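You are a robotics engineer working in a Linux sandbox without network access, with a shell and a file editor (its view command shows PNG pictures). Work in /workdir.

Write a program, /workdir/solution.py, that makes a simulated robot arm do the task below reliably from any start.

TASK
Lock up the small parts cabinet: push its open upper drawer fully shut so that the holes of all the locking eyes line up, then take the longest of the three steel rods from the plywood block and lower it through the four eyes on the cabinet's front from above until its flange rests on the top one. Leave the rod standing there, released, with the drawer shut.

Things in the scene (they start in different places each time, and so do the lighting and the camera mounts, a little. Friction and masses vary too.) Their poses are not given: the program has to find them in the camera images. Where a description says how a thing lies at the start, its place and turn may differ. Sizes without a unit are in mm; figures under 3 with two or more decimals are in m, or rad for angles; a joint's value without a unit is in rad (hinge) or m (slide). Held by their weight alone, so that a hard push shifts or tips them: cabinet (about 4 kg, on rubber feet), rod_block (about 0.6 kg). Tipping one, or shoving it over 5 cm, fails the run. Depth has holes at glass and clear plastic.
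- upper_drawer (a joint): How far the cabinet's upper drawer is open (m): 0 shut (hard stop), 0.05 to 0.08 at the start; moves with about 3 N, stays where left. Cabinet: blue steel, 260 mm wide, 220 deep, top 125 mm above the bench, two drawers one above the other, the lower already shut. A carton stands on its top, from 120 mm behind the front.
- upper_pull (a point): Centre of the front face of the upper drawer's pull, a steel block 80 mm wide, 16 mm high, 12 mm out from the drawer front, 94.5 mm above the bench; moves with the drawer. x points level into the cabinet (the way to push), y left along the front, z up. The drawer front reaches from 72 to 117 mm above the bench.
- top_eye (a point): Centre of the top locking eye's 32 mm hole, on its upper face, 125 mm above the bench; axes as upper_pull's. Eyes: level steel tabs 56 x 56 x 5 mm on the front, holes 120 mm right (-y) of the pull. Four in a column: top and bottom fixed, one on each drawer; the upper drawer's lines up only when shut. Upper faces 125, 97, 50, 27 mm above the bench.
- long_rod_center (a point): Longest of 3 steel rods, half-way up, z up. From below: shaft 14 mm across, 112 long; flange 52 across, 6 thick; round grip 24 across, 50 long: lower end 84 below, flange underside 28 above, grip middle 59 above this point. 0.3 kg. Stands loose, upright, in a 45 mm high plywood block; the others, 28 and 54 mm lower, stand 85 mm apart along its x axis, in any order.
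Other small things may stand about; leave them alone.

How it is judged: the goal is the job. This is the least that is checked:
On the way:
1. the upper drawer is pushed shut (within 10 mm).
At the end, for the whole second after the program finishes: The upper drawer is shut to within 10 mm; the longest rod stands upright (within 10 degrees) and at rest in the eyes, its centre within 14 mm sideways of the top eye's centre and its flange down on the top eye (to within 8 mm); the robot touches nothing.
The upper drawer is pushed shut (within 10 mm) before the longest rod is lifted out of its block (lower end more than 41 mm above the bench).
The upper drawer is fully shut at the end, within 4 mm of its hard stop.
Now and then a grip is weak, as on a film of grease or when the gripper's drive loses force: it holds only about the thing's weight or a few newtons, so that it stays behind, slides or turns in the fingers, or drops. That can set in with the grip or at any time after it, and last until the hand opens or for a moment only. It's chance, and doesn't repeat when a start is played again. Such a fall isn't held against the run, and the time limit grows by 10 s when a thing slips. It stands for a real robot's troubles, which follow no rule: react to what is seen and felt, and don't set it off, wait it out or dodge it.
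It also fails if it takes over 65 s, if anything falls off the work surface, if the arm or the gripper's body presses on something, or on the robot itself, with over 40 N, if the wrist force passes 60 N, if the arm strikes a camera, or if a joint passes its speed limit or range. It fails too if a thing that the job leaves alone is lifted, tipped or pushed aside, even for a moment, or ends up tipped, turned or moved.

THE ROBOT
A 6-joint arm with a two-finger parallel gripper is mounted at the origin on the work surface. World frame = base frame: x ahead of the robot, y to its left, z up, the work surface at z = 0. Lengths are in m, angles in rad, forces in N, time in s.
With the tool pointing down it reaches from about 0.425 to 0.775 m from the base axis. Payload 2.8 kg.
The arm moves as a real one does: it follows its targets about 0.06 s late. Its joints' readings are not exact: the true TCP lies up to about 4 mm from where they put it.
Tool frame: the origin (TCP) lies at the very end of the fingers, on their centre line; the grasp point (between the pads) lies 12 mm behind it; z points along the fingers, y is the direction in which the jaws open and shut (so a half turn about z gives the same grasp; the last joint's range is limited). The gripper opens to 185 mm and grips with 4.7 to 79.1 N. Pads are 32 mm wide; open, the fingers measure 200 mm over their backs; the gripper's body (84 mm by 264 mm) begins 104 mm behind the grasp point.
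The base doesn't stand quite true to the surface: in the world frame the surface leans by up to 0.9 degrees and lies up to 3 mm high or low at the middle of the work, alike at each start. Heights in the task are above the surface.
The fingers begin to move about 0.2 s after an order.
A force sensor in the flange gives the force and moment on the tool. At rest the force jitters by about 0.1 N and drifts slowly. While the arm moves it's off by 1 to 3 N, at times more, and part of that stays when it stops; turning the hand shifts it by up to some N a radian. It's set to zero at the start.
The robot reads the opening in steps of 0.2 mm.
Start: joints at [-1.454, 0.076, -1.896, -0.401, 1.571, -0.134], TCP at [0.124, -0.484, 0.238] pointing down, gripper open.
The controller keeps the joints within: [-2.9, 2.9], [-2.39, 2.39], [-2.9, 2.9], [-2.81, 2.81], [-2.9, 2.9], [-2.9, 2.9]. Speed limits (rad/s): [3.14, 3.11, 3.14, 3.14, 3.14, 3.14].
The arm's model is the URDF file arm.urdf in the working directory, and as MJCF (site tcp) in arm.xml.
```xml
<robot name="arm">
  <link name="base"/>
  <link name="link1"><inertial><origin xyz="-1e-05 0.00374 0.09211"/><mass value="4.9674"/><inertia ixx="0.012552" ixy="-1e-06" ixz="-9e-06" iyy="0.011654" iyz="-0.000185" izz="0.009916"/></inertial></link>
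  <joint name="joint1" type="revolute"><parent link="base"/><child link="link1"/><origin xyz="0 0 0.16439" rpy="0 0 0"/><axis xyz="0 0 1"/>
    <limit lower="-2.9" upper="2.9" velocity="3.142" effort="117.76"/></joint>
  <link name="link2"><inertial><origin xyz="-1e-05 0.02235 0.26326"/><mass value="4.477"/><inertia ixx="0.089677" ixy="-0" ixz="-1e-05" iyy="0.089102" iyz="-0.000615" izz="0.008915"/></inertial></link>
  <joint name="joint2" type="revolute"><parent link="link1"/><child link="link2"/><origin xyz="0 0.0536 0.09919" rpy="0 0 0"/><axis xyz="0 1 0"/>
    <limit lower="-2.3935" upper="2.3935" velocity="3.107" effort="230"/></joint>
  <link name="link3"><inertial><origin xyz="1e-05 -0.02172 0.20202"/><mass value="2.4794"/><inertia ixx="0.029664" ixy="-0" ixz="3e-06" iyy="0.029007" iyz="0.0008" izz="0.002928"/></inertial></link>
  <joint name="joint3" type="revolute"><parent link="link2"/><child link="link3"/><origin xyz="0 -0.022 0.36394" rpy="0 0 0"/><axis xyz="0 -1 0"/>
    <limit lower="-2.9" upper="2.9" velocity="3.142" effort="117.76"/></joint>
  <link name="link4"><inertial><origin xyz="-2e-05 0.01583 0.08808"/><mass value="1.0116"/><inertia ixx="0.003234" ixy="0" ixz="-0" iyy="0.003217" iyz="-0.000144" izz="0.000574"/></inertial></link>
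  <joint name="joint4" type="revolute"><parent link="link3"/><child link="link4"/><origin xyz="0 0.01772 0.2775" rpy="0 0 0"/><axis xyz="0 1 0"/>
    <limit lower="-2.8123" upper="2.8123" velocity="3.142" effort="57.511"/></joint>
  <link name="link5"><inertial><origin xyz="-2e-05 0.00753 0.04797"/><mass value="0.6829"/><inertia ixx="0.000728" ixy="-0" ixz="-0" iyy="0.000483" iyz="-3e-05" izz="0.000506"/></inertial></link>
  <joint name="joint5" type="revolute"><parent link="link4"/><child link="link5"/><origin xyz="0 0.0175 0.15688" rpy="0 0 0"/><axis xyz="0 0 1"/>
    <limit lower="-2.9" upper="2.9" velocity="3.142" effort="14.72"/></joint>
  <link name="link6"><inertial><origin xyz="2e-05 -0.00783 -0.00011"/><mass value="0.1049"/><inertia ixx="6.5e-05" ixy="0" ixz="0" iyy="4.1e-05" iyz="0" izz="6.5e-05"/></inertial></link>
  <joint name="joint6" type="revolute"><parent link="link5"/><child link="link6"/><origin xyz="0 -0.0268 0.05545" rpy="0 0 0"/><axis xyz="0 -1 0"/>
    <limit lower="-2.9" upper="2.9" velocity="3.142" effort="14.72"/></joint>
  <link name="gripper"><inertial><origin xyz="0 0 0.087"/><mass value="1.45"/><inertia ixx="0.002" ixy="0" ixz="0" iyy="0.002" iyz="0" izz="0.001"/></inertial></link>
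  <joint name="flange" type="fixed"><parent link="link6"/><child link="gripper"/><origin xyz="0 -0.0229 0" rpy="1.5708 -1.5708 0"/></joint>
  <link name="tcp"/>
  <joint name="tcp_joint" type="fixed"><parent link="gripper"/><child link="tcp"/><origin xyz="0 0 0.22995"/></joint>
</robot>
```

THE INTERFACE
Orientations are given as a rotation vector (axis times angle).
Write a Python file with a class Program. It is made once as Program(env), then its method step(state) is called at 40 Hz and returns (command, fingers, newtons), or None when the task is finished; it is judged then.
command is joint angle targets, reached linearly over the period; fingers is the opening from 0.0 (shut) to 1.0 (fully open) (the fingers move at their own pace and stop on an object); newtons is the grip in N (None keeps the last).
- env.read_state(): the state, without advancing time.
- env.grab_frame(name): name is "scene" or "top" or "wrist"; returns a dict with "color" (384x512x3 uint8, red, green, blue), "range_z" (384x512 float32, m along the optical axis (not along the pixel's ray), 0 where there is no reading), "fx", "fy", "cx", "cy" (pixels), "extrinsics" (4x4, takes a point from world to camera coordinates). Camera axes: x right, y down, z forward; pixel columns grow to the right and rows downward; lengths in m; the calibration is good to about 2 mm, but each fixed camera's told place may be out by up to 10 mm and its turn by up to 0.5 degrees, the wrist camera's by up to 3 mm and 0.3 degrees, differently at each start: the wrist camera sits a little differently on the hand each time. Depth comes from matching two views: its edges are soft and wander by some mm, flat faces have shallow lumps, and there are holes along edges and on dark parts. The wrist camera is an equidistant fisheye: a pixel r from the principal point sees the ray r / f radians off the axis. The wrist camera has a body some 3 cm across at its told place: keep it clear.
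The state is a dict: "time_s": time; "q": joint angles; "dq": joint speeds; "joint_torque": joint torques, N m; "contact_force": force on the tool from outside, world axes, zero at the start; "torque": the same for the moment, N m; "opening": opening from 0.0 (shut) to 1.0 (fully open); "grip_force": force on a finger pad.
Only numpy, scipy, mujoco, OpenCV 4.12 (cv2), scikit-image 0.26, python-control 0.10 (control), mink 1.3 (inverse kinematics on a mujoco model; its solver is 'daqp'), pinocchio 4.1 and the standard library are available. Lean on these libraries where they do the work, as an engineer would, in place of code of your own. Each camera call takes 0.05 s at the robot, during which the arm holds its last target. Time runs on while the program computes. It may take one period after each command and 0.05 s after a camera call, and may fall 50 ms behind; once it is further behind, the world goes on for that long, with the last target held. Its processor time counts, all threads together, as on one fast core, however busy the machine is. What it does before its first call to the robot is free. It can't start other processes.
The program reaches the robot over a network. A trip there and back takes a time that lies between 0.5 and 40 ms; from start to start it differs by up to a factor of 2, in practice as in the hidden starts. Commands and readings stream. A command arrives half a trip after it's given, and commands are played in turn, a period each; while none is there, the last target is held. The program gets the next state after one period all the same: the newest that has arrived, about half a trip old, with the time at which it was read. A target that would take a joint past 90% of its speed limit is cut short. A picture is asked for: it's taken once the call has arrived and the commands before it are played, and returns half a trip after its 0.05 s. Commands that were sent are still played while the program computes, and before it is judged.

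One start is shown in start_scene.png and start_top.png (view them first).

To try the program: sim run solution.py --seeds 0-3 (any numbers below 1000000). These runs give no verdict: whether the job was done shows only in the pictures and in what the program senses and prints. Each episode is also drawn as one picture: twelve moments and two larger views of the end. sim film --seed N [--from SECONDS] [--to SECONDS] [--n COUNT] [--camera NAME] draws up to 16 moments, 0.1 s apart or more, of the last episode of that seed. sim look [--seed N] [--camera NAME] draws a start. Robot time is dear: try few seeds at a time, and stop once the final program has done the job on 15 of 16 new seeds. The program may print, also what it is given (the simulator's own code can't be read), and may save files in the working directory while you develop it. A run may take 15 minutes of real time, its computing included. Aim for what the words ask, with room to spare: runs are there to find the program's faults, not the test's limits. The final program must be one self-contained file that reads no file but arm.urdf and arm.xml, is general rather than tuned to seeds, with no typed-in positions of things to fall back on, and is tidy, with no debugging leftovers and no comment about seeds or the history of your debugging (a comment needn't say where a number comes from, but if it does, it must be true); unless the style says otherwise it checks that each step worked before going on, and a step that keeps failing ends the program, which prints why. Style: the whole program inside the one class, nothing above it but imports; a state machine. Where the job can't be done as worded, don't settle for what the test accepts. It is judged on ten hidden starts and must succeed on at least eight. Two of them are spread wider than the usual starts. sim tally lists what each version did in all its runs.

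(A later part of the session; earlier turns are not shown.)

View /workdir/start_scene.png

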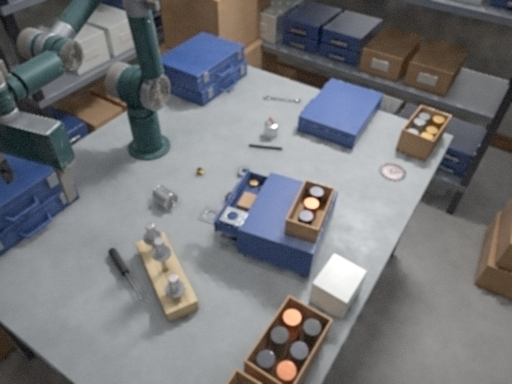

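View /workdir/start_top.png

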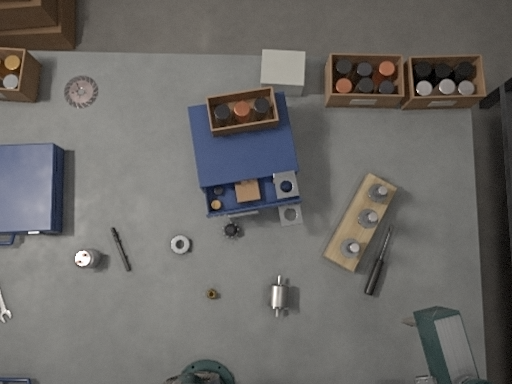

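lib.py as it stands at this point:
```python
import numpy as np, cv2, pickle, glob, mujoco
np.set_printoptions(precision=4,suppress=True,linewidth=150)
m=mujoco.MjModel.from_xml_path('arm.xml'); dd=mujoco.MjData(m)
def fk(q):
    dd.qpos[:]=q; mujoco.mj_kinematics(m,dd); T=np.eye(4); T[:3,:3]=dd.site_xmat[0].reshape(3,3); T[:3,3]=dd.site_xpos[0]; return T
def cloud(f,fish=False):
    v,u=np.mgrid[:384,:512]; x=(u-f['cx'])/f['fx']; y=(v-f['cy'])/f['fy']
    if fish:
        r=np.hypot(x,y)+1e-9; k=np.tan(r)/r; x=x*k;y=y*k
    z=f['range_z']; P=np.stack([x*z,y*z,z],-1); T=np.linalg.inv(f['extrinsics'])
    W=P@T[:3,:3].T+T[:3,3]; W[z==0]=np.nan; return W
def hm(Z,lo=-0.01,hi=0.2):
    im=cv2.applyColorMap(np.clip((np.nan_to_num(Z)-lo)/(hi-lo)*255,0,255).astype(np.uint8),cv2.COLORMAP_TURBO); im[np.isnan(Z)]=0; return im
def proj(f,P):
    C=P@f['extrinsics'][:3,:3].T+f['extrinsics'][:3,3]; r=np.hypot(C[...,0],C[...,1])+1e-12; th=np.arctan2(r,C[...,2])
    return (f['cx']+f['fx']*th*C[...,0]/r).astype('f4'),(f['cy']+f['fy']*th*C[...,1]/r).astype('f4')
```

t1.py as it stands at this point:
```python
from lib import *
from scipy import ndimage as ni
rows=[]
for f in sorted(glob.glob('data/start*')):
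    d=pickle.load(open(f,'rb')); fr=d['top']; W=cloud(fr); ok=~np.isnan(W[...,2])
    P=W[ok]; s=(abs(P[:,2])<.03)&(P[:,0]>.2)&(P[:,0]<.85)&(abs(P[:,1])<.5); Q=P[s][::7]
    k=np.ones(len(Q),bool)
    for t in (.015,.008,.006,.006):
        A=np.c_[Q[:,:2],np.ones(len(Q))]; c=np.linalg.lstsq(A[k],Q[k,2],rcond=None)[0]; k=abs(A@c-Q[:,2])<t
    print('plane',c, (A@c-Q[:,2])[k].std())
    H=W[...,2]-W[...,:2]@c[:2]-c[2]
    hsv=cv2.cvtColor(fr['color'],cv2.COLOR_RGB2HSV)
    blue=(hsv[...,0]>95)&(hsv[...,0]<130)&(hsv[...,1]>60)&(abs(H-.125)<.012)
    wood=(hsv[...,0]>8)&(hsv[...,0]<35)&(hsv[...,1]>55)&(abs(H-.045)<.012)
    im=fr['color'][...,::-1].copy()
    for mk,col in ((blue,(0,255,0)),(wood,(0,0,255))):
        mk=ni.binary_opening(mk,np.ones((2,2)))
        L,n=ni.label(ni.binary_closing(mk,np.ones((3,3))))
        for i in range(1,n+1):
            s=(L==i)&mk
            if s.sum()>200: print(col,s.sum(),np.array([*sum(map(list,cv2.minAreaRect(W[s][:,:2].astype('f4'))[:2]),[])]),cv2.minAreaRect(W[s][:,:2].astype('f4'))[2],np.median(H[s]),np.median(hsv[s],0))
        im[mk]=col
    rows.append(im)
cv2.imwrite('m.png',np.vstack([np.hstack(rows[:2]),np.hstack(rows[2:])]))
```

```bash
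cd /workdir; cat > solution.py <<'E'
from collections import Counter, deque
from itertools import product
from types import SimpleNamespace

import cv2
import mink
import mujoco
import numpy as np
from scipy import ndimage
from scipy.optimize import least_squares
from scipy.spatial.transform import Rotation


class Program:
    """Shuts the cabinet's upper drawer and locks it with the longest rod.

    A state machine. Each state is a generator that yields once per control period and returns
    the next state's name, or raises Setback when its check fails.

        survey -> inspect_drawer <-> push_drawer
                        |
                    pick_out_rod -> grasp_rod -> lift_rod -> carry_rod -> insert_rod -> release_rod
                                        ^            | (rod lost)                           |
                                        +------- search_rod <----------------------------- verify

    Poses are 4x4 matrices. The eye's frame is at the top eye's hole, x into the cabinet, z up.
    A rod is (base, axis): the centre of its flange's underside and the direction of its grip.
    """

    PERIOD = 0.025
    MAX_SETBACKS = 4
    UP = np.array([0.0, 0.0, 1.0])

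    # Cabinet; x and y are in the eye's frame.
    CABINET_HEIGHT = 0.125
    CABINET_X = (0.034, 0.254)
    CABINET_Y = (-0.038, 0.222)
    TAB_HALF = 0.028
    HOLE_RADIUS = 0.016
    PULL_X = 0.016
    PULL_Y = 0.120
    PULL_TOP = 0.1025
    SHUT_TOLERANCE = 0.003

    # Block and rod; a section of the rod is (radius, from, to) along its axis.
    BLOCK_HEIGHT = 0.045
    BLOCK_HALF = (0.125, 0.040)
    SHAFT = 0.112
    SECTIONS = ((0.007, -0.112, 0.0), (0.026, 0.0, 0.006), (0.012, 0.006, 0.056))
    GRIP_MIDDLE = 0.031
    LONG_ROD_MIN_TOP = 0.160

    # Robot.
    JAW_SPAN = 0.185
    JAW_READY = 0.060
    PAD_HALF = 0.016
    GRIP_FORCE = 35.0
    NEAR_REACH = 0.425
    TRAVEL_HEIGHT = 0.30
    CARRY_TIP_HEIGHT = 0.175
    BUMP_FORCE = 22.0
    MAP_CELL = 0.004
    MAP_CORNER = np.array([-0.2, -0.8])
    MAP_SHAPE = (325, 400)

    class Setback(Exception):
        """A step did not work: why, and the state to go on from."""

        def __init__(self, why, resume):
            super().__init__(why)
            self.resume = resume

    # ------------------------------------------------------------------ state machine

    def __init__(self, env):
        self.env = env
        self.model = mujoco.MjModel.from_xml_path("arm.xml")
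        self.arm = mink.Configuration(self.model)
        self.tcp_task = mink.FrameTask("tcp", "site", position_cost=1.0, orientation_cost=0.3,
                                       lm_damping=0.05)
        self.limits = [mink.ConfigurationLimit(self.model)]
        self.hand_points, self.finger_points = self.sample_hand()

        self.reading = None
        self.forces = deque(maxlen=6)
        self.q = self.q_start = None
        self.jaws = self.JAW_SPAN
        self.mount = None            # wrist camera in the tool frame, as told
        self.mount_shift = 0.0       # its sideways correction
        self.first_view = None       # top camera, before anything moved
        self.top_shift = np.zeros(3)  # top camera's error, from the wrist camera
        self.relief = None           # height map of the obstacles
        self.eye = self.block = None
        self.rod = None              # in the world, when last seen free
        self.held = None             # in the tool frame, while gripped
        self.stop_felt = False

        self.setbacks = Counter()
        self.state = "survey"
        self.activity = self.survey()

    def step(self, state):
        self.reading = state
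        self.forces.append(np.array(state["contact_force"]))
        if self.q is None:
            self.q = self.q_start = np.array(state["q"])
        while True:
            try:
                next(self.activity)
                return self.q, self.jaws / self.JAW_SPAN, self.GRIP_FORCE
            except StopIteration as finished:
                following = finished.value
            except self.Setback as setback:
                self.setbacks[self.state] += 1
                if setback.resume is None or self.setbacks[self.state] >= self.MAX_SETBACKS:
                    print(f"Giving up in {self.state}: {setback}")
                    return None
                print(f"{self.state}: {setback}; going to {setback.resume}")
                following = setback.resume
            if following == "done":
                print("The drawer is shut and the rod stands in the eyes.")
                return None
            self.state = following
            self.activity = getattr(self, following)()

    # ------------------------------------------------------------------ states

    def survey(self):
        """Find the cabinet and the block, roughly, with the top camera."""
        yield
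        self.mount = (np.linalg.inv(self.forward(self.reading["q"]))
                      @ np.linalg.inv(self.env.grab_frame("wrist")["extrinsics"]))
        view = self.look("top")
        centre, window = np.array([0.5, 0.0]), (0.7, 0.9)
        self.eye, cabinet_score = self.match(view, self.CABINET_HEIGHT, 0.012, self.cabinet_outline,
                                             0.36, centre, window, 0.006, np.arange(-180, 180, 4))
        self.block, block_score = self.match(view, self.BLOCK_HEIGHT, 0.012, self.block_outline,
                                             0.17, centre, window, 0.006, np.arange(-90, 90, 4))
        if cabinet_score < 0.45 or block_score < 0.35:
            raise self.Setback("cannot make out the cabinet and the block", "survey")
        self.first_view = view
        self.relief = np.nan_to_num(self.height_map(self.top_points(view)))
        self.jaws = 0.0
        yield from self.rise()
        return "inspect_drawer"

    def inspect_drawer(self):
        """Measure the top eye's place and the drawer's opening with the wrist camera."""
        yield from self.travel(self.cabinet_viewpoint())
        view = self.look("wrist")
        self.centre_camera(view)
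        view = self.look("wrist")
        rough = self.eye
        if not self.refine_eye(view, 0.035, 6.0):
            raise self.Setback("the top eye is not where the top camera put it", "inspect_drawer")
        if not self.top_shift.any():
            self.top_shift = self.eye[:3, 3] - rough[:3, 3]
            self.top_shift[2] = self.eye[2, 3] - self.CABINET_HEIGHT
            self.block[:2, 3] += self.top_shift[:2]
        self.opening = self.drawer_opening(view)
        if self.opening is None:
            raise self.Setback("cannot see the drawer's pull", "inspect_drawer")
        if not self.stop_felt:
            return "push_drawer"
        if self.opening > self.SHUT_TOLERANCE:
            raise self.Setback(f"the drawer is still {self.opening * 1e3:.0f} mm open", "push_drawer")
        return "pick_out_rod"

    def push_drawer(self):
        """Push the pull with the side of the shut fingers until the hard stop is felt."""
        inward, gap, tip_height = self.eye[:3, 0], 0.015, 0.084
        start = self.apply(self.eye, [-self.opening - gap, self.PULL_Y, 0.0])
        lean = self.lean_for(start)
        turn = self.pointing_down(inward, lean)
        lead = self.PAD_HALF / np.cos(lean) + (self.PULL_TOP - tip_height) * np.tan(lean)

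        def pushing(opening, height=tip_height):
            place = [self.PULL_X - opening - lead, self.PULL_Y, height - self.CABINET_HEIGHT]
            return self.pose(turn, self.apply(self.eye, place))

        yield from self.glide(pushing(self.opening + gap, 0.14), 0.2)
        if (yield from self.glide(pushing(self.opening + gap), 0.08, -self.UP, 10.0)):
            yield from self.rise()
            raise self.Setback("something is in the way in front of the drawer", "inspect_drawer")
        yield from self.settle()
        unloaded = self.force()
        yield from self.glide(pushing(0.007), 0.05, inward, 14.0)
        self.stop_felt = yield from self.creep(inward, 0.016, 0.008, 11.0, unloaded)
        yield from self.glide(self.shifted(-0.012 * inward), 0.06)
        yield from self.glide(pushing(0.04, 0.15), 0.15)
        if not self.stop_felt:
            raise self.Setback("did not feel the drawer's hard stop", "inspect_drawer")
        return "inspect_drawer"

    def pick_out_rod(self):
        """Look at the block from above and measure the tallest rod in it."""
        self.jaws = self.JAW_SPAN
        yield from self.travel(self.viewpoint(self.block[:3, 3], 0.25))
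        view = self.look("wrist")
        rod = self.standing_rod(view)
        if rod is None:
            raise self.Setback("cannot see the longest rod in the block", "search_rod")
        self.rod = rod
        self.update_relief(self.first_view, view)
        return "grasp_rod"

    def grasp_rod(self):
        """Close the fingers on the rod's grip."""
        self.jaws = self.JAW_READY
        plan = self.plan_grasp()
        if plan is None:
            raise self.Setback("no clear way to grasp the rod where it is", "search_rod")
        grasp, route = plan
        for q in route:
            yield from self.move_joints(q)
        yield from self.wait_for_jaws()
        if (yield from self.glide(grasp, 0.06, grasp[:3, 2], 9.0)):
            yield from self.glide(self.shifted(-0.06 * grasp[:3, 2]), 0.1)
            raise self.Setback("the fingers met something on the way to the rod", "search_rod")
        self.jaws = 0.0
        yield from self.wait_for_jaws()
        self.held = self.carry_over(np.linalg.inv(grasp), self.rod)
        if not self.holding():
            yield from self.let_go()
            raise self.Setback("the fingers did not close on the rod's grip", "search_rod")
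        return "lift_rod"

    def lift_rod(self):
        """Lift a little, check that the rod came along, then lift it clear."""
        axis = self.rod[1]
        way = axis if axis[2] > 0.8 else self.UP
        gripped_at, expected = self.forward(self.q), self.held
        snagged = yield from self.glide(self.shifted(0.02 * way), 0.05, way, 15.0)
        yield from self.settle()
        seen = self.holding() and self.measure_held(self.look("wrist"))
        if snagged or not seen or (self.held[0] - expected[0]) @ expected[1] < -0.006:
            slid = np.linalg.norm(self.held[0] - expected[0]) if seen else 0.02
            yield from self.glide(self.shifted(min(slid, 0.02) * way, gripped_at), 0.03, -way, 6.0)
            yield from self.let_go()
            raise self.Setback("the rod did not come up with the hand",
                               "pick_out_rod" if self.in_block(self.rod) else "search_rod")
        yield from self.glide(self.shifted(0.03 * way), 0.08) if way[2] < 0.99 else ()
        height = self.eye[2, 3] - self.CABINET_HEIGHT + self.CARRY_TIP_HEIGHT
        tip = self.tip(self.carry_over(self.forward(self.q), self.held))
        yield from self.glide(self.shifted((height - tip[2]) * self.UP), 0.13)
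        self.check_held()
        return "carry_rod"

    def carry_rod(self):
        """Bring the rod upright over the top eye."""
        route = self.plan_carry(self.q, self.held)
        if route is None:
            raise self.Setback("no clear way to the eyes with the rod held like this", None)
        for q in route:
            yield from self.move_joints(q, 0.6)
            self.check_held()
        return "insert_rod"

    def insert_rod(self):
        """Line the rod up by sight, then lower it by feel until the flange lands."""
        down = -self.eye[:3, 2]
        for _ in range(3):
            yield from self.settle()
            self.check_held()
            view = self.look("wrist")
            if not self.measure_held(view):
                raise self.Setback("cannot make out the rod in the hand", "insert_rod")
            self.refine_eye(view, 0.012, 1.0)
            rod = self.carry_over(np.linalg.inv(self.eye) @ self.forward(self.q), self.held)
            tip = self.tip(rod)
            if max(np.hypot(*tip[:2]), np.hypot(*rod[0][:2])) < 0.003 and tip[2] < 0.025:
                break
            yield from self.glide(self.rod_in_line(self.SHAFT + 0.012), 0.07)
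        yield from self.settle()
        unloaded = self.force()
        blocked = yield from self.glide(self.rod_in_line(0.006), 0.05, down, 8.0)
        if not blocked and self.holding():
            yield from self.creep(down, 0.008, 0.008, 5.0, unloaded)
        flange_height = self.carry_over(np.linalg.inv(self.eye) @ self.forward(self.q), self.held)[0][2]
        if blocked and flange_height > 0.008 and self.holding():
            yield from self.glide(self.shifted(0.004 * self.UP), 0.03)
            yield from self.settle()
            if self.measure_held(self.look("wrist")):
                flange_height = self.carry_over(np.linalg.inv(self.eye) @ self.forward(self.q),
                                                self.held)[0][2]
            if flange_height > 0.012:
                yield from self.glide(self.shifted((self.SHAFT + 0.03 - flange_height) * self.UP), 0.08)
                raise self.Setback("the rod caught on an eye", "insert_rod")
        return "release_rod"

    def release_rod(self):
        yield from self.let_go()
        return "verify"

    def verify(self):
        """Check by sight that the rod is seated and the drawer is shut."""
        self.jaws = self.JAW_SPAN
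        yield from self.rise(0.22)
        yield from self.travel(self.cabinet_viewpoint())
        view = self.look("wrist")
        self.refine_eye(view, 0.015, 2.0)
        if not self.seated(view):
            raise self.Setback("the rod is not seated in the eyes", "search_rod")
        self.opening = self.drawer_opening(view)
        if self.opening is None:
            raise self.Setback("cannot see the drawer's pull", "verify")
        if self.opening > self.SHUT_TOLERANCE:
            self.jaws = 0.0
            yield from self.wait_for_jaws()
            raise self.Setback("the drawer has come open", "push_drawer")
        return "done"

    def search_rod(self):
        """Find a lost rod: see from the top what has changed, then look there closely."""
        self.held = None
        self.jaws = self.JAW_SPAN
        yield from self.rise()
        aside = self.forward(self.q_start)
        aside[2, 3] = self.TRAVEL_HEIGHT
        yield from self.travel(aside)
        top = self.look("top")
        for place in self.changed_places(top) + [self.block[:3, 3]]:
            viewpoint = self.viewpoint(place, 0.25)
            if self.inverse(viewpoint) is None:
                continue
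            yield from self.travel(viewpoint)
            view = self.look("wrist")
            if self.seated(view):
                return "verify"
            rod = self.standing_rod(view) or self.stray_rod(view, place)
            if rod is not None:
                self.rod = rod
                self.update_relief(top, view)
                return "grasp_rod"
        raise self.Setback("cannot find the rod", "search_rod")

    # ------------------------------------------------------------------ hand

    def holding(self):
        return 0.016 < self.reading["opening"] * self.JAW_SPAN < 0.032

    def check_held(self):
        if not self.holding():
            raise self.Setback("the rod has dropped out of the fingers", "search_rod")

    def wait_for_jaws(self):
        """Wait until the fingers have reached their target or have stopped on something."""
        openings = deque(maxlen=14)
        for _ in range(80):
            openings.append(self.reading["opening"] * self.JAW_SPAN)
            stalled = len(openings) == openings.maxlen and np.ptp(list(openings)[-5:]) < 0.0005
            if stalled or abs(openings[-1] - self.jaws) < 0.003:
                return
            yield

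    def let_go(self):
        self.jaws = self.JAW_READY
        yield from self.wait_for_jaws()
        self.held = None
        yield from self.glide(self.shifted(-0.065 * self.forward(self.q)[:3, 2]), 0.12)

    def force(self, samples=6):
        return np.mean(list(self.forces)[-samples:], axis=0)

    # ------------------------------------------------------------------ motion

    def settle(self):
        for _ in range(8):
            yield

    def progress(self, duration):
        """Minimum-jerk fractions of a move, one for each period."""
        t = np.linspace(0.0, 1.0, int(np.ceil(duration / self.PERIOD)) + 1)[1:]
        return t ** 3 * (10 - 15 * t + 6 * t ** 2)

    def move_joints(self, goal, speed=0.9):
        """Move through free space, at a mean joint speed of at most `speed`."""
        start, unloaded = self.q, self.force()
        distance = np.linalg.norm(self.forward(goal)[:3, 3] - self.forward(start)[:3, 3])
        duration = max(np.abs(goal - start).max() / speed, np.sqrt(distance * 3.0) / speed)
        for fraction in self.progress(duration):
            if np.linalg.norm(self.force(2) - unloaded) > self.BUMP_FORCE:
                self.q = np.array(self.reading["q"])
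                yield from self.settle()
                raise self.Setback("the hand ran into something", None)
            self.q = start + fraction * (goal - start)
            yield

    def travel(self, goal):
        q = self.inverse(goal)
        if q is None:
            raise self.Setback("the place to go to is out of reach", None)
        yield from self.move_joints(q)
        yield from self.settle()

    def rise(self, height=TRAVEL_HEIGHT):
        climb = height - self.forward(self.q)[2, 3]
        if climb > 0.0:
            yield from self.glide(self.shifted(climb * self.UP), 0.2)

    def glide(self, goal, speed, way=None, limit=None):
        """Move in a straight line; stop and return True if resisted along `way` by `limit`."""
        start, unloaded = self.forward(self.q), self.force()
        shift = goal[:3, 3] - start[:3, 3]
        turn = Rotation.from_matrix(goal[:3, :3] @ start[:3, :3].T).as_rotvec()
        length = np.linalg.norm(shift)
        duration = max(length / speed, np.sqrt(length * 3.0), np.linalg.norm(turn) / 0.5, 0.1)
        for fraction in self.progress(duration):
            load = self.force(2) - unloaded
            if way is not None and (-load @ way > limit or np.linalg.norm(load) > self.BUMP_FORCE):
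                self.q = np.array(self.reading["q"])
                return True
            rotation = Rotation.from_rotvec(fraction * turn).as_matrix() @ start[:3, :3]
            self.follow(self.pose(rotation, start[:3, 3] + fraction * shift))
            yield
        return False

    def creep(self, way, distance, speed, limit, unloaded):
        """Feel forward at a steady speed; return whether the resistance reached `limit`."""
        start = self.forward(self.q)
        for travelled in np.arange(0.0, distance, speed * self.PERIOD):
            if (unloaded - self.force(2)) @ way > limit:
                return True
            self.follow(self.shifted(travelled * way, start))
            yield
        return False

    def follow(self, target):
        q = self.inverse(target, self.q)
        if q is None or np.abs(q - self.q).max() > 2.5 * self.PERIOD:
            raise self.Setback("the arm cannot follow the path", None)
        self.q = q

    # ------------------------------------------------------------------ geometry

    @staticmethod
    def pose(rotation, position):
        pose = np.eye(4)
        pose[:3, :3], pose[:3, 3] = rotation, position
        return pose

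    @staticmethod
    def apply(pose, points):
        return np.asarray(points) @ pose[:3, :3].T + pose[:3, 3]

    @staticmethod
    def unit(vector):
        return vector / np.linalg.norm(vector)

    def carry_over(self, pose, rod):
        return self.apply(pose, rod[0]), pose[:3, :3] @ rod[1]

    def tip(self, rod):
        return rod[0] - self.SHAFT * rod[1]

    def across(self, axis):
        """Two unit vectors square to `axis`; the first points upward unless `axis` is steep."""
        hint = self.UP if abs(axis[2]) < 0.95 else self.eye[:3, 0]
        first = self.unit(hint - (hint @ axis) * axis)
        return first, np.cross(axis, first)

    def shifted(self, shift, pose=None):
        pose = self.forward(self.q) if pose is None else pose
        return self.pose(pose[:3, :3], pose[:3, 3] + shift)

    def pointing_down(self, heading, lean=0.0):
        """Tool rotation with the camera towards `heading` and the wrist leaning that way."""
        yaw = np.arctan2(heading[1], heading[0])
        return Rotation.from_euler("xyz", [np.pi, lean, yaw]).as_matrix()

    def lean_for(self, place):
        """Lean that keeps the wrist out from the base when `place` is close to it."""
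        return np.clip((self.NEAR_REACH - np.hypot(*place[:2])) / 0.25, 0.0, 0.25)

    def viewpoint(self, place, height):
        """Tool pose from which the wrist camera has `place` in the middle of its view."""
        heading = self.eye[:3, 0]
        position = np.array([*(place - 0.03 * heading)[:2], height])
        radius = np.hypot(*position[:2])
        position[:2] *= np.clip(radius, 0.36, 0.75) / radius
        return self.pose(self.pointing_down(heading, self.lean_for(position)), position)

    def cabinet_viewpoint(self):
        return self.viewpoint(self.apply(self.eye, [-0.04, 0.06, 0.0]), 0.22)

    def rod_in_line(self, flange_height, held=None, rotation=None):
        """Tool pose, turned least from `rotation`, that stands the held rod on the eyes' axis."""
        base, axis = self.held if held is None else held
        rotation = self.forward(self.q)[:3, :3] if rotation is None else rotation
        righting, _ = Rotation.align_vectors([self.eye[:3, 2]], [rotation @ axis])
        rotation = righting.as_matrix() @ rotation
        return self.pose(rotation, self.apply(self.eye, [0.0, 0.0, flange_height]) - rotation @ base)

    def forward(self, q):
        self.arm.update(q)
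        return self.arm.get_transform_frame_to_world("tcp", "site").as_matrix()

    def inverse(self, target, seed=None):
        """Joint angles for a tool pose, elbow up and wrist as at the start; None if there are none."""
        if seed is None:
            bearing = np.arctan2(target[1, 3], target[0, 3])
            twist = (bearing - np.arctan2(target[1, 0], target[0, 0]) + np.pi) % (2 * np.pi) - np.pi
            seed = np.array([bearing, 0.3, -1.7, -0.4, np.pi / 2, np.clip(twist, -2.7, 2.7)])
        self.arm.update(seed)
        self.tcp_task.set_target(mink.SE3.from_matrix(target))
        for _ in range(25):
            change = mink.solve_ik(self.arm, [self.tcp_task], 1.0, "daqp", 1e-6, limits=self.limits)
            self.arm.integrate_inplace(change, 1.0)
            if np.abs(change).max() < 2e-4:
                break
        q = self.arm.q
        reached = np.abs(self.tcp_task.compute_error(self.arm)).max() < 5e-4
        inside = np.all(np.abs(q) < self.model.jnt_range[:, 1] - 0.05)
        return q if reached and inside and q[2] < -0.15 and 0.2 < q[4] < 2.85 else None

    # ------------------------------------------------------------------ planning

    def sample_hand(self):
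        """Points on the gripper's body and camera, and on the half-open fingers (tool frame)."""
        def box(xs, ys, zs):
            return np.array(list(product(xs, ys, zs)))

        body = box((-0.05, 0.0, 0.05), np.linspace(-0.14, 0.14, 15), np.linspace(-0.23, -0.11, 5))
        camera = box((0.06, 0.1), (-0.025, 0.025), (-0.235, -0.185))
        half = self.JAW_READY / 2
        fingers = box((-0.017, 0.0, 0.017), (-half - 0.011, -half, -0.014, 0.014, half, half + 0.011),
                      np.linspace(-0.11, 0.0, 12))
        return np.vstack([body, camera]), fingers

    def map_cells(self, points):
        cells = ((points[:, :2] - self.MAP_CORNER) / self.MAP_CELL).astype(int)
        return tuple(np.clip(cells, 0, np.array(self.MAP_SHAPE) - 1).T)

    def height_map(self, points):
        relief = np.full(self.MAP_SHAPE, np.nan)
        points = points[np.argsort(points[:, 2])]
        relief[self.map_cells(points)] = points[:, 2]
        return relief

    def top_points(self, view):
        """The top camera's points, levelled and brought in line with the wrist camera's."""
        keep = (view.heights > -0.02) & (view.heights < 0.21)
        return np.c_[view.points[keep][:, :2], view.heights[keep]] + self.top_shift

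    def update_relief(self, top, wrist):
        """Map everything but the rod and the robot, preferring the wrist camera's finer view."""
        far, near = self.top_points(top), self.scene_points(wrist)
        far = self.height_map(far[self.rod_distance(far, self.rod) > 0.02])
        near = self.height_map(near[self.rod_distance(near, self.rod) > 0.006])
        self.relief = ndimage.maximum_filter(np.nan_to_num(np.where(np.isnan(near), far, near)), 3)

    def clearance(self, points):
        return np.min(points[:, 2] - self.relief[self.map_cells(points)])

    def hand_is_clear(self, pose):
        return (self.clearance(self.apply(pose, self.finger_points)) > 0.003
                and self.clearance(self.apply(pose, self.hand_points)) > 0.012)

    def arm_is_clear(self, q, held=None):
        """Whether arm, hand and carried rod keep off the scene, and the hand off the arm."""
        pose = self.forward(q)
        joints = self.arm.data.xanchor.copy()
        wrist = np.vstack([np.linspace(joints[2], joints[3], 5), np.linspace(joints[3], joints[5], 6)])
        around = np.array([[0, 0, -0.07], [0.07, 0, -0.04], [-0.07, 0, -0.04], [0, 0.07, -0.04],
                           [0, -0.07, -0.04]])
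        if self.clearance((wrist[:, None] + around).reshape(-1, 3)) < 0.01 or not self.hand_is_clear(pose):
            return False
        if held is not None:
            rod = self.carry_over(pose, held)
            if self.clearance(np.linspace(self.tip(rod), rod[0], 8)) < 0.01:
                return False
        column = np.vstack([np.linspace(np.zeros(3), joints[1], 7), np.linspace(joints[1], joints[2], 9)])
        hand = self.apply(pose, self.hand_points)

        def gap(some, others):
            return np.linalg.norm(some[:, None] - others, axis=2).min()

        return gap(hand, column) > 0.10 and gap(wrist[4:], column) > 0.125 and gap(hand, wrist[:5]) > 0.06

    def route(self, start, goal, held=None):
        """Joint waypoints to `goal`, direct or by a raised detour; None if neither is clear."""
        def raised(q):
            pose = self.forward(q)
            return self.inverse(self.shifted(max(0.33 - pose[2, 3], 0.03) * self.UP, pose), q)

        def clear(stops):
            return all(q is not None for q in stops) and all(
                self.arm_is_clear(q, held)
                for a, b in zip([start] + stops, stops) for q in np.linspace(a, b, 11)[1:])

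        if clear([goal]):
            return [goal]
        over_start, over_goal = raised(start), raised(goal)
        return next(filter(clear, ([over_start, goal], [over_goal, goal], [over_start, over_goal, goal])), None)

    def grasp_candidates(self):
        """Tool poses on the rod's grip, those most in line with the rod and the vertical first."""
        base, axis = self.rod
        middle = base + self.GRIP_MIDDLE * axis
        if axis[2] > 0.99:
            axis = self.eye[:3, 2]
        first, second = self.across(axis)
        ranked = []
        for slant, roll, flip in product(np.radians([0, 35, 50, 65, 80]), np.radians(np.arange(0, 360, 20)), (1, -1)):
            side = np.cos(roll) * first + np.sin(roll) * second
            z = -np.cos(slant) * axis - np.sin(slant) * side
            y = flip * np.cross(side, axis)
            x = np.cross(y, z)
            if z[2] < -0.45:
                reach = 0.017 - 0.004 * np.sin(slant)
                cost = slant + 0.4 * np.arccos(-z[2]) + abs(y[2]) + 0.1 * (1 - x @ self.eye[:3, 0]) - 0.4 * x[2]
                ranked.append((cost, self.pose(np.c_[x, y, z], middle + reach * z)))
        return [pose for _, pose in sorted(ranked, key=lambda entry: entry[0])]

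    def plan_grasp(self):
        """A grasp that can be reached and from which the rod can be inserted, and the way to it."""
        for grasp in self.grasp_candidates():
            approach = self.shifted(-0.06 * grasp[:3, 2], grasp)
            if not (self.hand_is_clear(grasp) and self.hand_is_clear(approach)):
                continue
            q_grasp = self.inverse(grasp)
            if q_grasp is None or not self.arm_is_clear(q_grasp):
                continue
            held = self.carry_over(np.linalg.inv(grasp), self.rod)
            lift = (self.CARRY_TIP_HEIGHT - self.tip(self.rod)[2]) * self.UP
            q_approach = self.inverse(approach, q_grasp)
            q_lifted = self.inverse(self.shifted(lift, grasp), q_grasp)
            if q_approach is None or q_lifted is None:
                continue
            route = self.route(self.q, q_approach)
            if route is not None and self.plan_carry(q_lifted, held) is not None:
                return grasp, route
        return None

    def plan_carry(self, start, held):
        """The way to a pose over the eyes from which the held rod can be lowered all the way."""
        upright = self.rod_in_line(0.0, held, self.forward(start)[:3, :3])[:3, :3]
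        options = []
        for yaw in np.radians(np.arange(0, 360, 30)):
            rotation = Rotation.from_rotvec(yaw * self.UP).as_matrix() @ upright
            seated = self.rod_in_line(0.008, held, rotation)
            q_seated = self.inverse(seated) if self.hand_is_clear(seated) else None
            if q_seated is None or not self.arm_is_clear(q_seated) or abs(q_seated[5]) > 2.6:
                continue
            hover = self.SHAFT + self.CARRY_TIP_HEIGHT - self.CABINET_HEIGHT
            q_over = self.inverse(self.rod_in_line(hover, held, rotation), q_seated)
            if q_over is not None:
                options.append(q_over)
                if yaw == 0.0 and np.abs(q_over - start)[3:].max() < 1.0:
                    break
        for q_over in sorted(options, key=lambda q: np.linalg.norm(q - start)):
            route = self.route(start, q_over, held)
            if route is not None:
                return route
        return None

    # ------------------------------------------------------------------ cameras

    def look(self, name):
        """Take a picture: its world points, the bench's plane and the heights above that."""
        frame = self.env.grab_frame(name)
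        view = SimpleNamespace(frame=frame, fisheye=name == "wrist", depth=frame["range_z"],
                               camera=np.linalg.inv(frame["extrinsics"]))
        rows, columns = np.indices(view.depth.shape, dtype=np.float32)
        x, y = (columns - frame["cx"]) / frame["fx"], (rows - frame["cy"]) / frame["fy"]
        if view.fisheye:
            angle = np.hypot(x, y) + 1e-9
            x, y = x * np.tan(angle) / angle, y * np.tan(angle) / angle
            view.tool = view.camera @ np.linalg.inv(self.mount)
            view.camera[:3, 3] += self.mount_shift * view.tool[:3, 1]
        depth = np.where(view.depth > 0, view.depth, np.nan)
        view.points = self.apply(view.camera, np.dstack([x * depth, y * depth, depth]).reshape(-1, 3))
        view.points = view.points.reshape(*depth.shape, 3)
        view.bench = self.fit_bench(view.points[::5, ::5].reshape(-1, 3))
        view.heights = view.points[..., 2] - view.points[..., :2] @ view.bench[:2] - view.bench[2]
        return view

    @staticmethod
    def fit_bench(points):
        """Coefficients of the plane z = a x + b y + c through the points that lie on the bench."""
        points = points[(np.abs(points[:, 2]) < 0.035) & (np.hypot(*points[:, :2].T) < 0.95)]
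        if len(points) < 100:
            return np.zeros(3)
        design = np.c_[points[:, :2], np.ones(len(points))]
        plane = np.array([0.0, 0.0, np.median(points[:, 2])])
        for _ in range(6):
            misfit = np.abs(design @ plane - points[:, 2])
            near = misfit <= 2.5 * np.median(misfit)
            plane = np.linalg.lstsq(design[near], points[near, 2], rcond=None)[0]
        return plane

    def sample(self, view, image, points):
        """The image's values where world points appear in it; NaN outside it."""
        x, y, z = self.apply(np.linalg.inv(view.camera), points.reshape(-1, 3)).T
        radius = np.hypot(x, y) + 1e-9
        scale = np.arctan2(radius, z) / radius if view.fisheye else 1.0 / z
        rows = view.frame["cy"] + view.frame["fy"] * y * scale
        columns = view.frame["cx"] + view.frame["fx"] * x * scale
        values = ndimage.map_coordinates(image, [rows, columns], order=0, cval=np.nan)
        return values.reshape(points.shape[:-1])

    def scene_points(self, view):
        """A wrist view's points without the hand and without the smear along depth edges."""
        spread = cv2.morphologyEx(view.depth, cv2.MORPH_GRADIENT, np.ones((3, 3)))
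        points = view.points[(view.depth > 0) & (spread < 0.008)]
        x, y, z = self.apply(np.linalg.inv(view.tool), points).T
        half = self.reading["opening"] * self.JAW_SPAN / 2
        finger = (z < 0.005) & (np.abs(x) < 0.024) & (np.abs(y) > half - 0.003) & (np.abs(y) < half + 0.02)
        body = (z < -0.085) & (np.abs(x) < 0.06) & (np.abs(y) < 0.15)
        return points[~(finger | body)]

    def centre_camera(self, view):
        """Correct the wrist camera's sideways place by where it sees the shut fingers."""
        x, y, z = self.apply(np.linalg.inv(view.tool), view.points[view.depth > 0]).T
        fingers = (np.abs(x - self.PAD_HALF) < 0.006) & (np.abs(y) < 0.025) & (np.abs(z + 0.03) < 0.02)
        if self.reading["opening"] < 0.03 and fingers.sum() > 200:
            self.mount_shift -= np.mean(y[fingers])

    # ------------------------------------------------------------------ cabinet and block

    def cabinet_outline(self, x, y):
        """+1 on the cabinet's top and top eye, -1 in a band around them and in the hole."""
        def within(margin):
            top = ((x > self.CABINET_X[0] - margin) & (x < self.CABINET_X[1] + margin)
                   & (y > self.CABINET_Y[0] - margin) & (y < self.CABINET_Y[1] + margin))
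            return top | ((np.abs(y) < self.TAB_HALF + margin) & (x > -self.TAB_HALF - margin) & (x < 0.04))

        return 2.0 * (within(0.0) & (np.hypot(x, y) > self.HOLE_RADIUS)) - within(0.03)

    def front_outline(self, x, y):
        """The front of the cabinet's outline, with most weight around the hole."""
        return self.cabinet_outline(x, y) * (x < 0.06) * np.where(np.hypot(x, y) < 0.026, 3.0, 1.0)

    def block_outline(self, x, y):
        outside = np.maximum(np.abs(x) - self.BLOCK_HALF[0], np.abs(y) - self.BLOCK_HALF[1])
        return 2.0 * (outside < 0.0) - (outside < 0.02)

    def match(self, view, height, tolerance, outline, size, centre, window, cell, yaws):
        """Best pose, and its score up to 1, of a flat outline at a height above the bench.

        `size` bounds the outline, `window` is the half-extent of the ground looked at around
        `centre`, and `yaws` are the turns to try, in degrees.
        """
        xs, ys = (middle + np.arange(-half, half, cell) for middle, half in zip(centre, window))
        x, y = np.meshgrid(xs, ys, indexing="ij")
        level = np.dstack([x, y, view.bench[0] * x + view.bench[1] * y + view.bench[2] + height])
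        above = self.sample(view, view.heights, level) - height
        evidence = (np.abs(above) < tolerance).astype(np.float32) - (above < -tolerance)
        offsets = np.arange(-round(size / cell), round(size / cell) + 1) * cell
        dx, dy = np.meshgrid(offsets.astype(np.float32), offsets.astype(np.float32), indexing="ij")
        best = (-np.inf, None, None)
        for yaw in np.radians(yaws):
            cos, sin = float(np.cos(yaw)), float(np.sin(yaw))
            template = outline(cos * dx + sin * dy, cos * dy - sin * dx).astype(np.float32)
            scores = cv2.filter2D(evidence, -1, template / np.abs(template).sum(), borderType=cv2.BORDER_CONSTANT)
            _, score, _, (column, row) = cv2.minMaxLoc(scores)
            if score > best[0]:
                best = (score, yaw, level[row, column])
        score, yaw, position = best
        z = self.unit(np.array([-view.bench[0], -view.bench[1], 1.0]))
        y = self.unit(np.cross(z, [np.cos(yaw), np.sin(yaw), 0.0]))
        return self.pose(np.c_[np.cross(y, z), y, z], position), score

    def refine_eye(self, view, max_shift, max_turn):
        """Update the eye's pose from a wrist view; return whether the view showed it."""
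        x, y, _ = self.apply(np.linalg.inv(self.eye), view.points.reshape(-1, 3)).T
        heights = view.heights.ravel()
        on_top = (np.hypot(x - 0.07, y - 0.02) < 0.06) & (np.abs(heights - self.CABINET_HEIGHT) < 0.01)
        if on_top.sum() < 200:
            return False
        yaw = np.degrees(np.arctan2(self.eye[1, 0], self.eye[0, 0]))
        eye, score = self.match(view, np.median(heights[on_top]), 0.004, self.front_outline, 0.26,
                                self.apply(self.eye, [0.01, 0.09, 0.0])[:2], (0.18, 0.18), 0.00125,
                                yaw + np.arange(-max_turn, max_turn + 0.1, 1.0))
        if score < 0.45 or np.linalg.norm((eye - self.eye)[:2, 3]) > max_shift:
            return False
        self.eye = eye
        return True

    def drawer_opening(self, view):
        """The opening, from how far the pull stands out from the cabinet's top edge."""
        x, y, z = self.apply(np.linalg.inv(self.eye), view.points[view.depth > 0]).T
        lane = (np.abs(y - self.PULL_Y) < 0.03) & (x > -0.12) & (x < 0.08)
        x, strip, z = x[lane], ((y[lane] - self.PULL_Y + 0.03) / 0.005).astype(int), z[lane]

        def front_edge(height):
            level = np.abs(z + self.CABINET_HEIGHT - height) < 0.003
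            edges = [np.sort(x[level & (strip == i)])[2] for i in range(12) if np.sum(level & (strip == i)) > 8]
            return np.median(edges) if len(edges) >= 4 else None

        top, pull = front_edge(self.CABINET_HEIGHT), front_edge(self.PULL_TOP)
        if top is None or pull is None:
            return None
        return (top - pull) - (self.CABINET_X[0] - self.PULL_X)

    # ------------------------------------------------------------------ rod

    def rod_distance(self, points, rod):
        """Signed distance of points from the rod's surface."""
        offsets = points - rod[0]
        along = offsets @ rod[1]
        radial = np.sqrt(np.maximum(np.einsum("ij,ij->i", offsets, offsets) - along ** 2, 0.0))
        distances = []
        for radius, low, high in self.SECTIONS:
            side, end = radial - radius, np.maximum(low - along, along - high)
            distances.append(np.hypot(np.maximum(side, 0), np.maximum(end, 0))
                             + np.minimum(np.maximum(side, end), 0))
        return np.min(distances, axis=0)

    def fit_rod(self, points, rod, gates=(0.012, 0.005)):
        """Fit the rod's shape to the points within each gate of it in turn."""
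        for gate in gates:
            near = points[self.rod_distance(points, rod) < gate]
            if len(near) < 60:
                break
            near = near[::len(near) // 500 + 1]
            start, (first, second) = rod, self.across(rod[1])

            def moved(change):
                return start[0] + change[:3], self.unit(start[1] + 15.0 * (change[3] * first + change[4] * second))

            rod = moved(least_squares(lambda change: self.rod_distance(near, moved(change)), np.zeros(5),
                                      loss="cauchy", f_scale=gate / 5, x_scale=0.005, max_nfev=15).x)
        return rod

    def rod_support(self, view, rod):
        """Share of the rod's facing surface that the view confirms, less the share it sees through."""
        base, axis = rod
        first, second = self.across(axis)
        angles = np.linspace(0.0, 2 * np.pi, 24, endpoint=False)[:, None]
        ring = np.cos(angles) * first + np.sin(angles) * second
        points, normals = [], []
        for radius, low, high in self.SECTIONS:
            for along in np.arange(low + 0.003, high, 0.008):
                points.append(base + along * axis + radius * ring)
                normals.append(ring)
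            for along, outward in ((low, -axis), (high, axis)):
                for inner in np.arange(0.003, radius - 0.002, 0.003):
                    points.append(base + along * axis + inner * ring)
                    normals.append(np.tile(outward, (len(ring), 1)))
        points, normals = np.vstack(points), np.vstack(normals)
        rays = view.camera[:3, 3] - points
        points = points[np.einsum("ij,ij->i", rays, normals) > 0.5 * np.linalg.norm(rays, axis=1)]
        expected = self.apply(np.linalg.inv(view.camera), points)[:, 2]
        seen = self.sample(view, view.depth, points)
        beyond = (seen - expected)[seen > 0]
        return (np.sum(np.abs(beyond) < 0.004) - np.sum(beyond > 0.008)) / len(points)

    def measure_held(self, view):
        """Update the rod's pose in the hand, allowing that it has slid or turned there."""
        points = self.scene_points(view)
        base, axis = self.held
        points = points[np.linalg.norm(points - self.apply(view.tool, base), axis=1) < 0.16]
        found = []
        for turn, slide in product((0.0, 0.3, -0.3, 0.6, -0.6), (0.0, 0.012, 0.024, 0.036)):
            swing = Rotation.from_rotvec([0.0, turn, 0.0])
            pivot = np.array([0.0, 0.0, -0.012])
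            guess = (pivot + swing.apply(base - slide * axis - pivot), swing.apply(axis))
            rod = self.fit_rod(points, self.carry_over(view.tool, guess))
            found.append((self.rod_support(view, rod), rod))
            if found[-1][0] > 0.4:
                break
        support, rod = max(found, key=lambda entry: entry[0])
        if support < 0.25:
            return False
        self.held = self.carry_over(np.linalg.inv(view.tool), rod)
        return True

    def in_block(self, rod):
        x, y, _ = self.apply(np.linalg.inv(self.block), rod[0])
        return rod[1][2] > 0.97 and abs(x) < self.BLOCK_HALF[0] and abs(y) < self.BLOCK_HALF[1]

    def standing_rod(self, view):
        """The tallest rod in the block, if it is as tall as the longest must be."""
        points = self.scene_points(view)
        x, y, _ = self.apply(np.linalg.inv(self.block), points).T
        heights = points[:, 2] - points[:, :2] @ view.bench[:2] - view.bench[2]
        tall = ((np.abs(x) < self.BLOCK_HALF[0] + 0.02) & (np.abs(y) < self.BLOCK_HALF[1] + 0.02)
                & (heights > self.LONG_ROD_MIN_TOP) & (heights < 0.2))
        if tall.sum() < 60:
            return None
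        top = points[tall][points[tall, 2] > np.percentile(points[tall, 2], 90) - 0.003]
        rod = self.fit_rod(points, (np.median(top, axis=0) - self.SECTIONS[-1][2] * self.UP, self.UP))
        return rod if self.rod_support(view, rod) > 0.35 else None

    def seated(self, view):
        """Whether the view shows the rod upright in the eyes with its flange down."""
        rod = self.fit_rod(self.scene_points(view), (self.eye[:3, 3], self.eye[:3, 2]), (0.008, 0.004))
        base, axis = self.carry_over(np.linalg.inv(self.eye), rod)
        return (self.rod_support(view, rod) > 0.35 and np.hypot(*base[:2]) < 0.012
                and abs(base[2]) < 0.004 and axis[2] > np.cos(np.radians(7)))

    def earlier_heights(self):
        """The first top view's heights, widened over edges and holes."""
        return ndimage.maximum_filter(np.nan_to_num(self.first_view.heights), 3)

    def changed_places(self, view):
        """Where the top view shows something that was not there at first, largest first."""
        radius = np.hypot(view.points[..., 0], view.points[..., 1])
        new = ((view.heights - self.earlier_heights() > 0.009) & (view.heights > 0.009)
               & (view.heights < 0.27) & (radius > 0.2) & (radius < 0.9))
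        new &= np.linalg.norm(view.points[..., :2] - self.forward(self.q)[:2, 3], axis=2) > 0.2
        new = ndimage.binary_opening(new, np.ones((3, 3)))
        labels, _ = ndimage.label(ndimage.binary_dilation(new, iterations=4))
        sizes = np.bincount(labels[new], minlength=1)
        return [view.points[new & (labels == label)].mean(axis=0) + self.top_shift
                for label in np.argsort(-sizes)[:3] if sizes[label] >= 25]

    def stray_rod(self, view, place):
        """The rod lying or leaning near `place`, fitted to what was not there at first."""
        points = self.scene_points(view)
        points = points[np.linalg.norm(points[:, :2] - place[:2], axis=1) < 0.17]
        heights = points[:, 2] - points[:, :2] @ view.bench[:2] - view.bench[2]
        points, heights = points[heights > 0.005], heights[heights > 0.005]
        top = self.first_view
        in_top = np.c_[points[:, :2] - self.top_shift[:2], heights]
        in_top[:, 2] += in_top[:, :2] @ top.bench[:2] + top.bench[2]
        new = points[heights - self.sample(top, self.earlier_heights(), in_top) > 0.006]
        if len(new) < 100:
            return None
        new = new[::len(new) // 400 + 1]
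        centre = np.median(new[np.linalg.norm(new[:, :2] - place[:2], axis=1) < 0.1], axis=0)
        guesses = [(centre - 0.01 * self.UP, Rotation.from_euler("yz", [tilt, yaw], degrees=True).apply(self.UP))
                   for tilt, step in ((80, 45), (35, 90)) for yaw in range(0, 360, step)]
        rough = [self.fit_rod(new, guess, (0.08, 0.02)) for guess in guesses]
        rough.sort(key=lambda rod: -self.rod_support(view, rod))
        fitted = [self.fit_rod(points, rod, (0.006, 0.004)) for rod in rough[:3]]
        rod = max(fitted, key=lambda rod: self.rod_support(view, rod))
        return rod if self.rod_support(view, rod) > 0.35 else None
E
cat > devtail.py <<'E'

import pickle, time as _time, os
_Base = Program
class Program(_Base):
    INJECT = None
    def __init__(s, env):
        s.frames=[]; s.log=[]; s.tag=f"{_time.time():.2f}"; s.last=None; s.t_in=0; s.inj=None
        class E:
            def grab_frame(_, n):
                f=env.grab_frame(n); s.frames.append((n,s.state,s.reading,f,dict(eye=s.eye,block=s.block,held=s.held,rod=s.rod,q=s.q,mount=s.mount,mount_shift=s.mount_shift,top_shift=s.top_shift))); return f
        super().__init__(E()); print('tag',s.tag); np.set_printoptions(precision=4,suppress=True)
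    def match(s,*a):
        r=super().match(*a); print('  match',round(r[1],2),r[0][:3,3],round(np.degrees(np.arctan2(r[0][1,0],r[0][0,0])),1)); return r
    def drawer_opening(s,v):
        r=super().drawer_opening(v); print('  opening',r,'shift',round(s.mount_shift,4)); return r
    def measure_held(s,v):
        r=super().measure_held(v); print('  held',r,*s.held,'sup',round(s.rod_support(v,s.carry_over(v.tool,s.held)),2)); return r
    def seated(s,v):
        rod=s.fit_rod(s.scene_points(v),(s.eye[:3,3],s.eye[:3,2]),(.008,.004)); print('  seated',*s.carry_over(np.linalg.inv(s.eye),rod),round(s.rod_support(v,rod),2)); return super().seated(v)
    def update_relief(s,t,v):
        print('  rod',*s.rod,round(s.rod_support(v,s.rod),2)); super().update_relief(t,v)
    def step(s, st):
        try: r=super().step(st)
        except Exception:
            s.dump(); raise
        if s.state!=s.last: print(f"{st['time_s']:.1f} {s.state}"); s.last=s.state; s.t_in=st['time_s']
        if r is not None and s.INJECT:
            state,delay,kind,dur=s.INJECT
            if s.inj is None and s.state==state and st['time_s']-s.t_in>=delay: s.inj=st['time_s']; print('  INJECT',kind)
            if s.inj is not None and st['time_s']-s.inj<dur: r=(r[0],.2,r[2]) if kind=='open' else (r[0],r[1],4.7)
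        s.log.append((st,s.q,s.state,s.jaws))
        if r is None: s.dump()
        return r
    def dump(s): pickle.dump((s.frames,s.log),open(f"data/r_{s.tag}.pkl","wb"))
E
cat > mk.sh <<'E'
cat solution.py devtail.py > dev.py; [ -n "$1" ] && echo "Program.INJECT=$1" >> dev.py; true
E
cat > t3.py <<'E'
from lib import *
import time, solution
class Env:
    def grab_frame(s,n): return s.d[n]
for f in sorted(glob.glob('data/start*')):
    e=Env(); e.d=pickle.load(open(f,'rb')); p=solution.Program(e); om=p.match
    def mm(*a):
        t=time.process_time(); r=om(*a); print(r[1],r[0][:3,3],np.degrees(np.arctan2(r[0][1,0],r[0][0,0])),time.process_time()-t); return r
    p.match=mm
    for i in range(60): p.step(e.d['st'])
    print(p.state,p.inverse(p.cabinet_viewpoint()))
    if 0==sorted(glob.glob('data/start*')).index(f):
        d,log=pickle.load(open(sorted(glob.glob('data/w_*'))[0],'rb'))
        for n in('cab','eye','closed'):
            e.d['wrist']=d[n]; p.reading=d[n]['st']; t=time.process_time(); v=p.look('wrist'); print('look',time.process_time()-t); print(p.refine_eye(v,.035,6),p.drawer_opening(v)); p.centre_camera(v); print(p.mount_shift)
        for n in('block','block2'):
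            e.d['wrist']=d[n]; p.reading=d[n]['st']; v=p.look('wrist'); t=time.process_time(); p.rod=p.standing_rod(v); print(p.rod,p.rod_support(v,p.rod),time.process_time()-t)
        p.update_relief(p.first_view,v); p.q=d[n]['st']['q']; print(p.plan_grasp(),time.process_time()-t)
E
python t3.py
```

```text
0.6772152185440063 [0.586  0.042  0.1219] 7.999787997992793 0.8558828319999998
0.6934984922409058 [ 0.586  -0.246   0.0425] -6.000176520618449 0.3385560400000003
inspect_drawer [ 0.0487  0.1425 -1.8922 -0.464   1.5708 -0.0909]
look 0.06561180600000016
0.9174433946609497 [0.5946 0.025  0.1246] 9.996828236754675 0.5706019179999999
True 0.05755637326717629
0.0
look 0.083503361
0.9136847257614136 [0.5938 0.0254 0.1249] 9.994414228105732 0.5865459440000005
True 0.05607503237466778
0.0
look 0.06443709900000005
0.81578528881073 [0.5956 0.0245 0.1249] 10.99181689475508 0.648076036
True 0.057581590932184526
0.0027186357496957877
(array([ 0.5133, -0.2558,  0.1193]), array([-0.0292,  0.0106,  0.9995])) 0.4696969696969697 0.31895689400000027
(array([ 0.5131, -0.2535,  0.1193]), array([-0.0186, -0.0061,  0.9998])) 0.44150943396226416 0.26972142700000035
(array([[ 0.9816,  0.1907, -0.0056,  0.5125],
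       [ 0.1907, -0.9816, -0.0077, -0.2538],
       [-0.007 ,  0.0065, -1.    ,  0.1333],
       [ 0.    ,  0.    ,  0.    ,  1.    ]]), [array([-0.5713,  0.3195, -1.7638, -0.512 ,  1.5613, -0.7631])]) 0.7358703630000001
0.7124207615852356 [0.478  0.012  0.1316] 0.0004419334504869426 0.8302675290000003
0.6587873101234436 [ 0.448  -0.24    0.0551] 13.997793032693933 0.37562966499999995
inspect_drawer [ 0.0123 -0.119  -2.1229 -0.3904  1.5713  0.0123]
0.7005208730697632 [0.52   0.042  0.1221] -11.999651942921629 0.8526164239999998
0.6780186295509338 [ 0.436  -0.234   0.0436] 17.99949042590033 0.37898328300000017
inspect_drawer [ 0.1032  0.0402 -2.0082 -0.4777  1.5708  0.3126]
0.6863839626312256 [0.526  0.018  0.1366] -11.997992777713078 0.7752554479999993
0.6628748774528503 [ 0.52   -0.24    0.0585] 10.001346539079984 0.4013971450000007
inspect_drawer [ 0.0517  0.0421 -2.0063 -0.4776  1.5708  0.2611]
```

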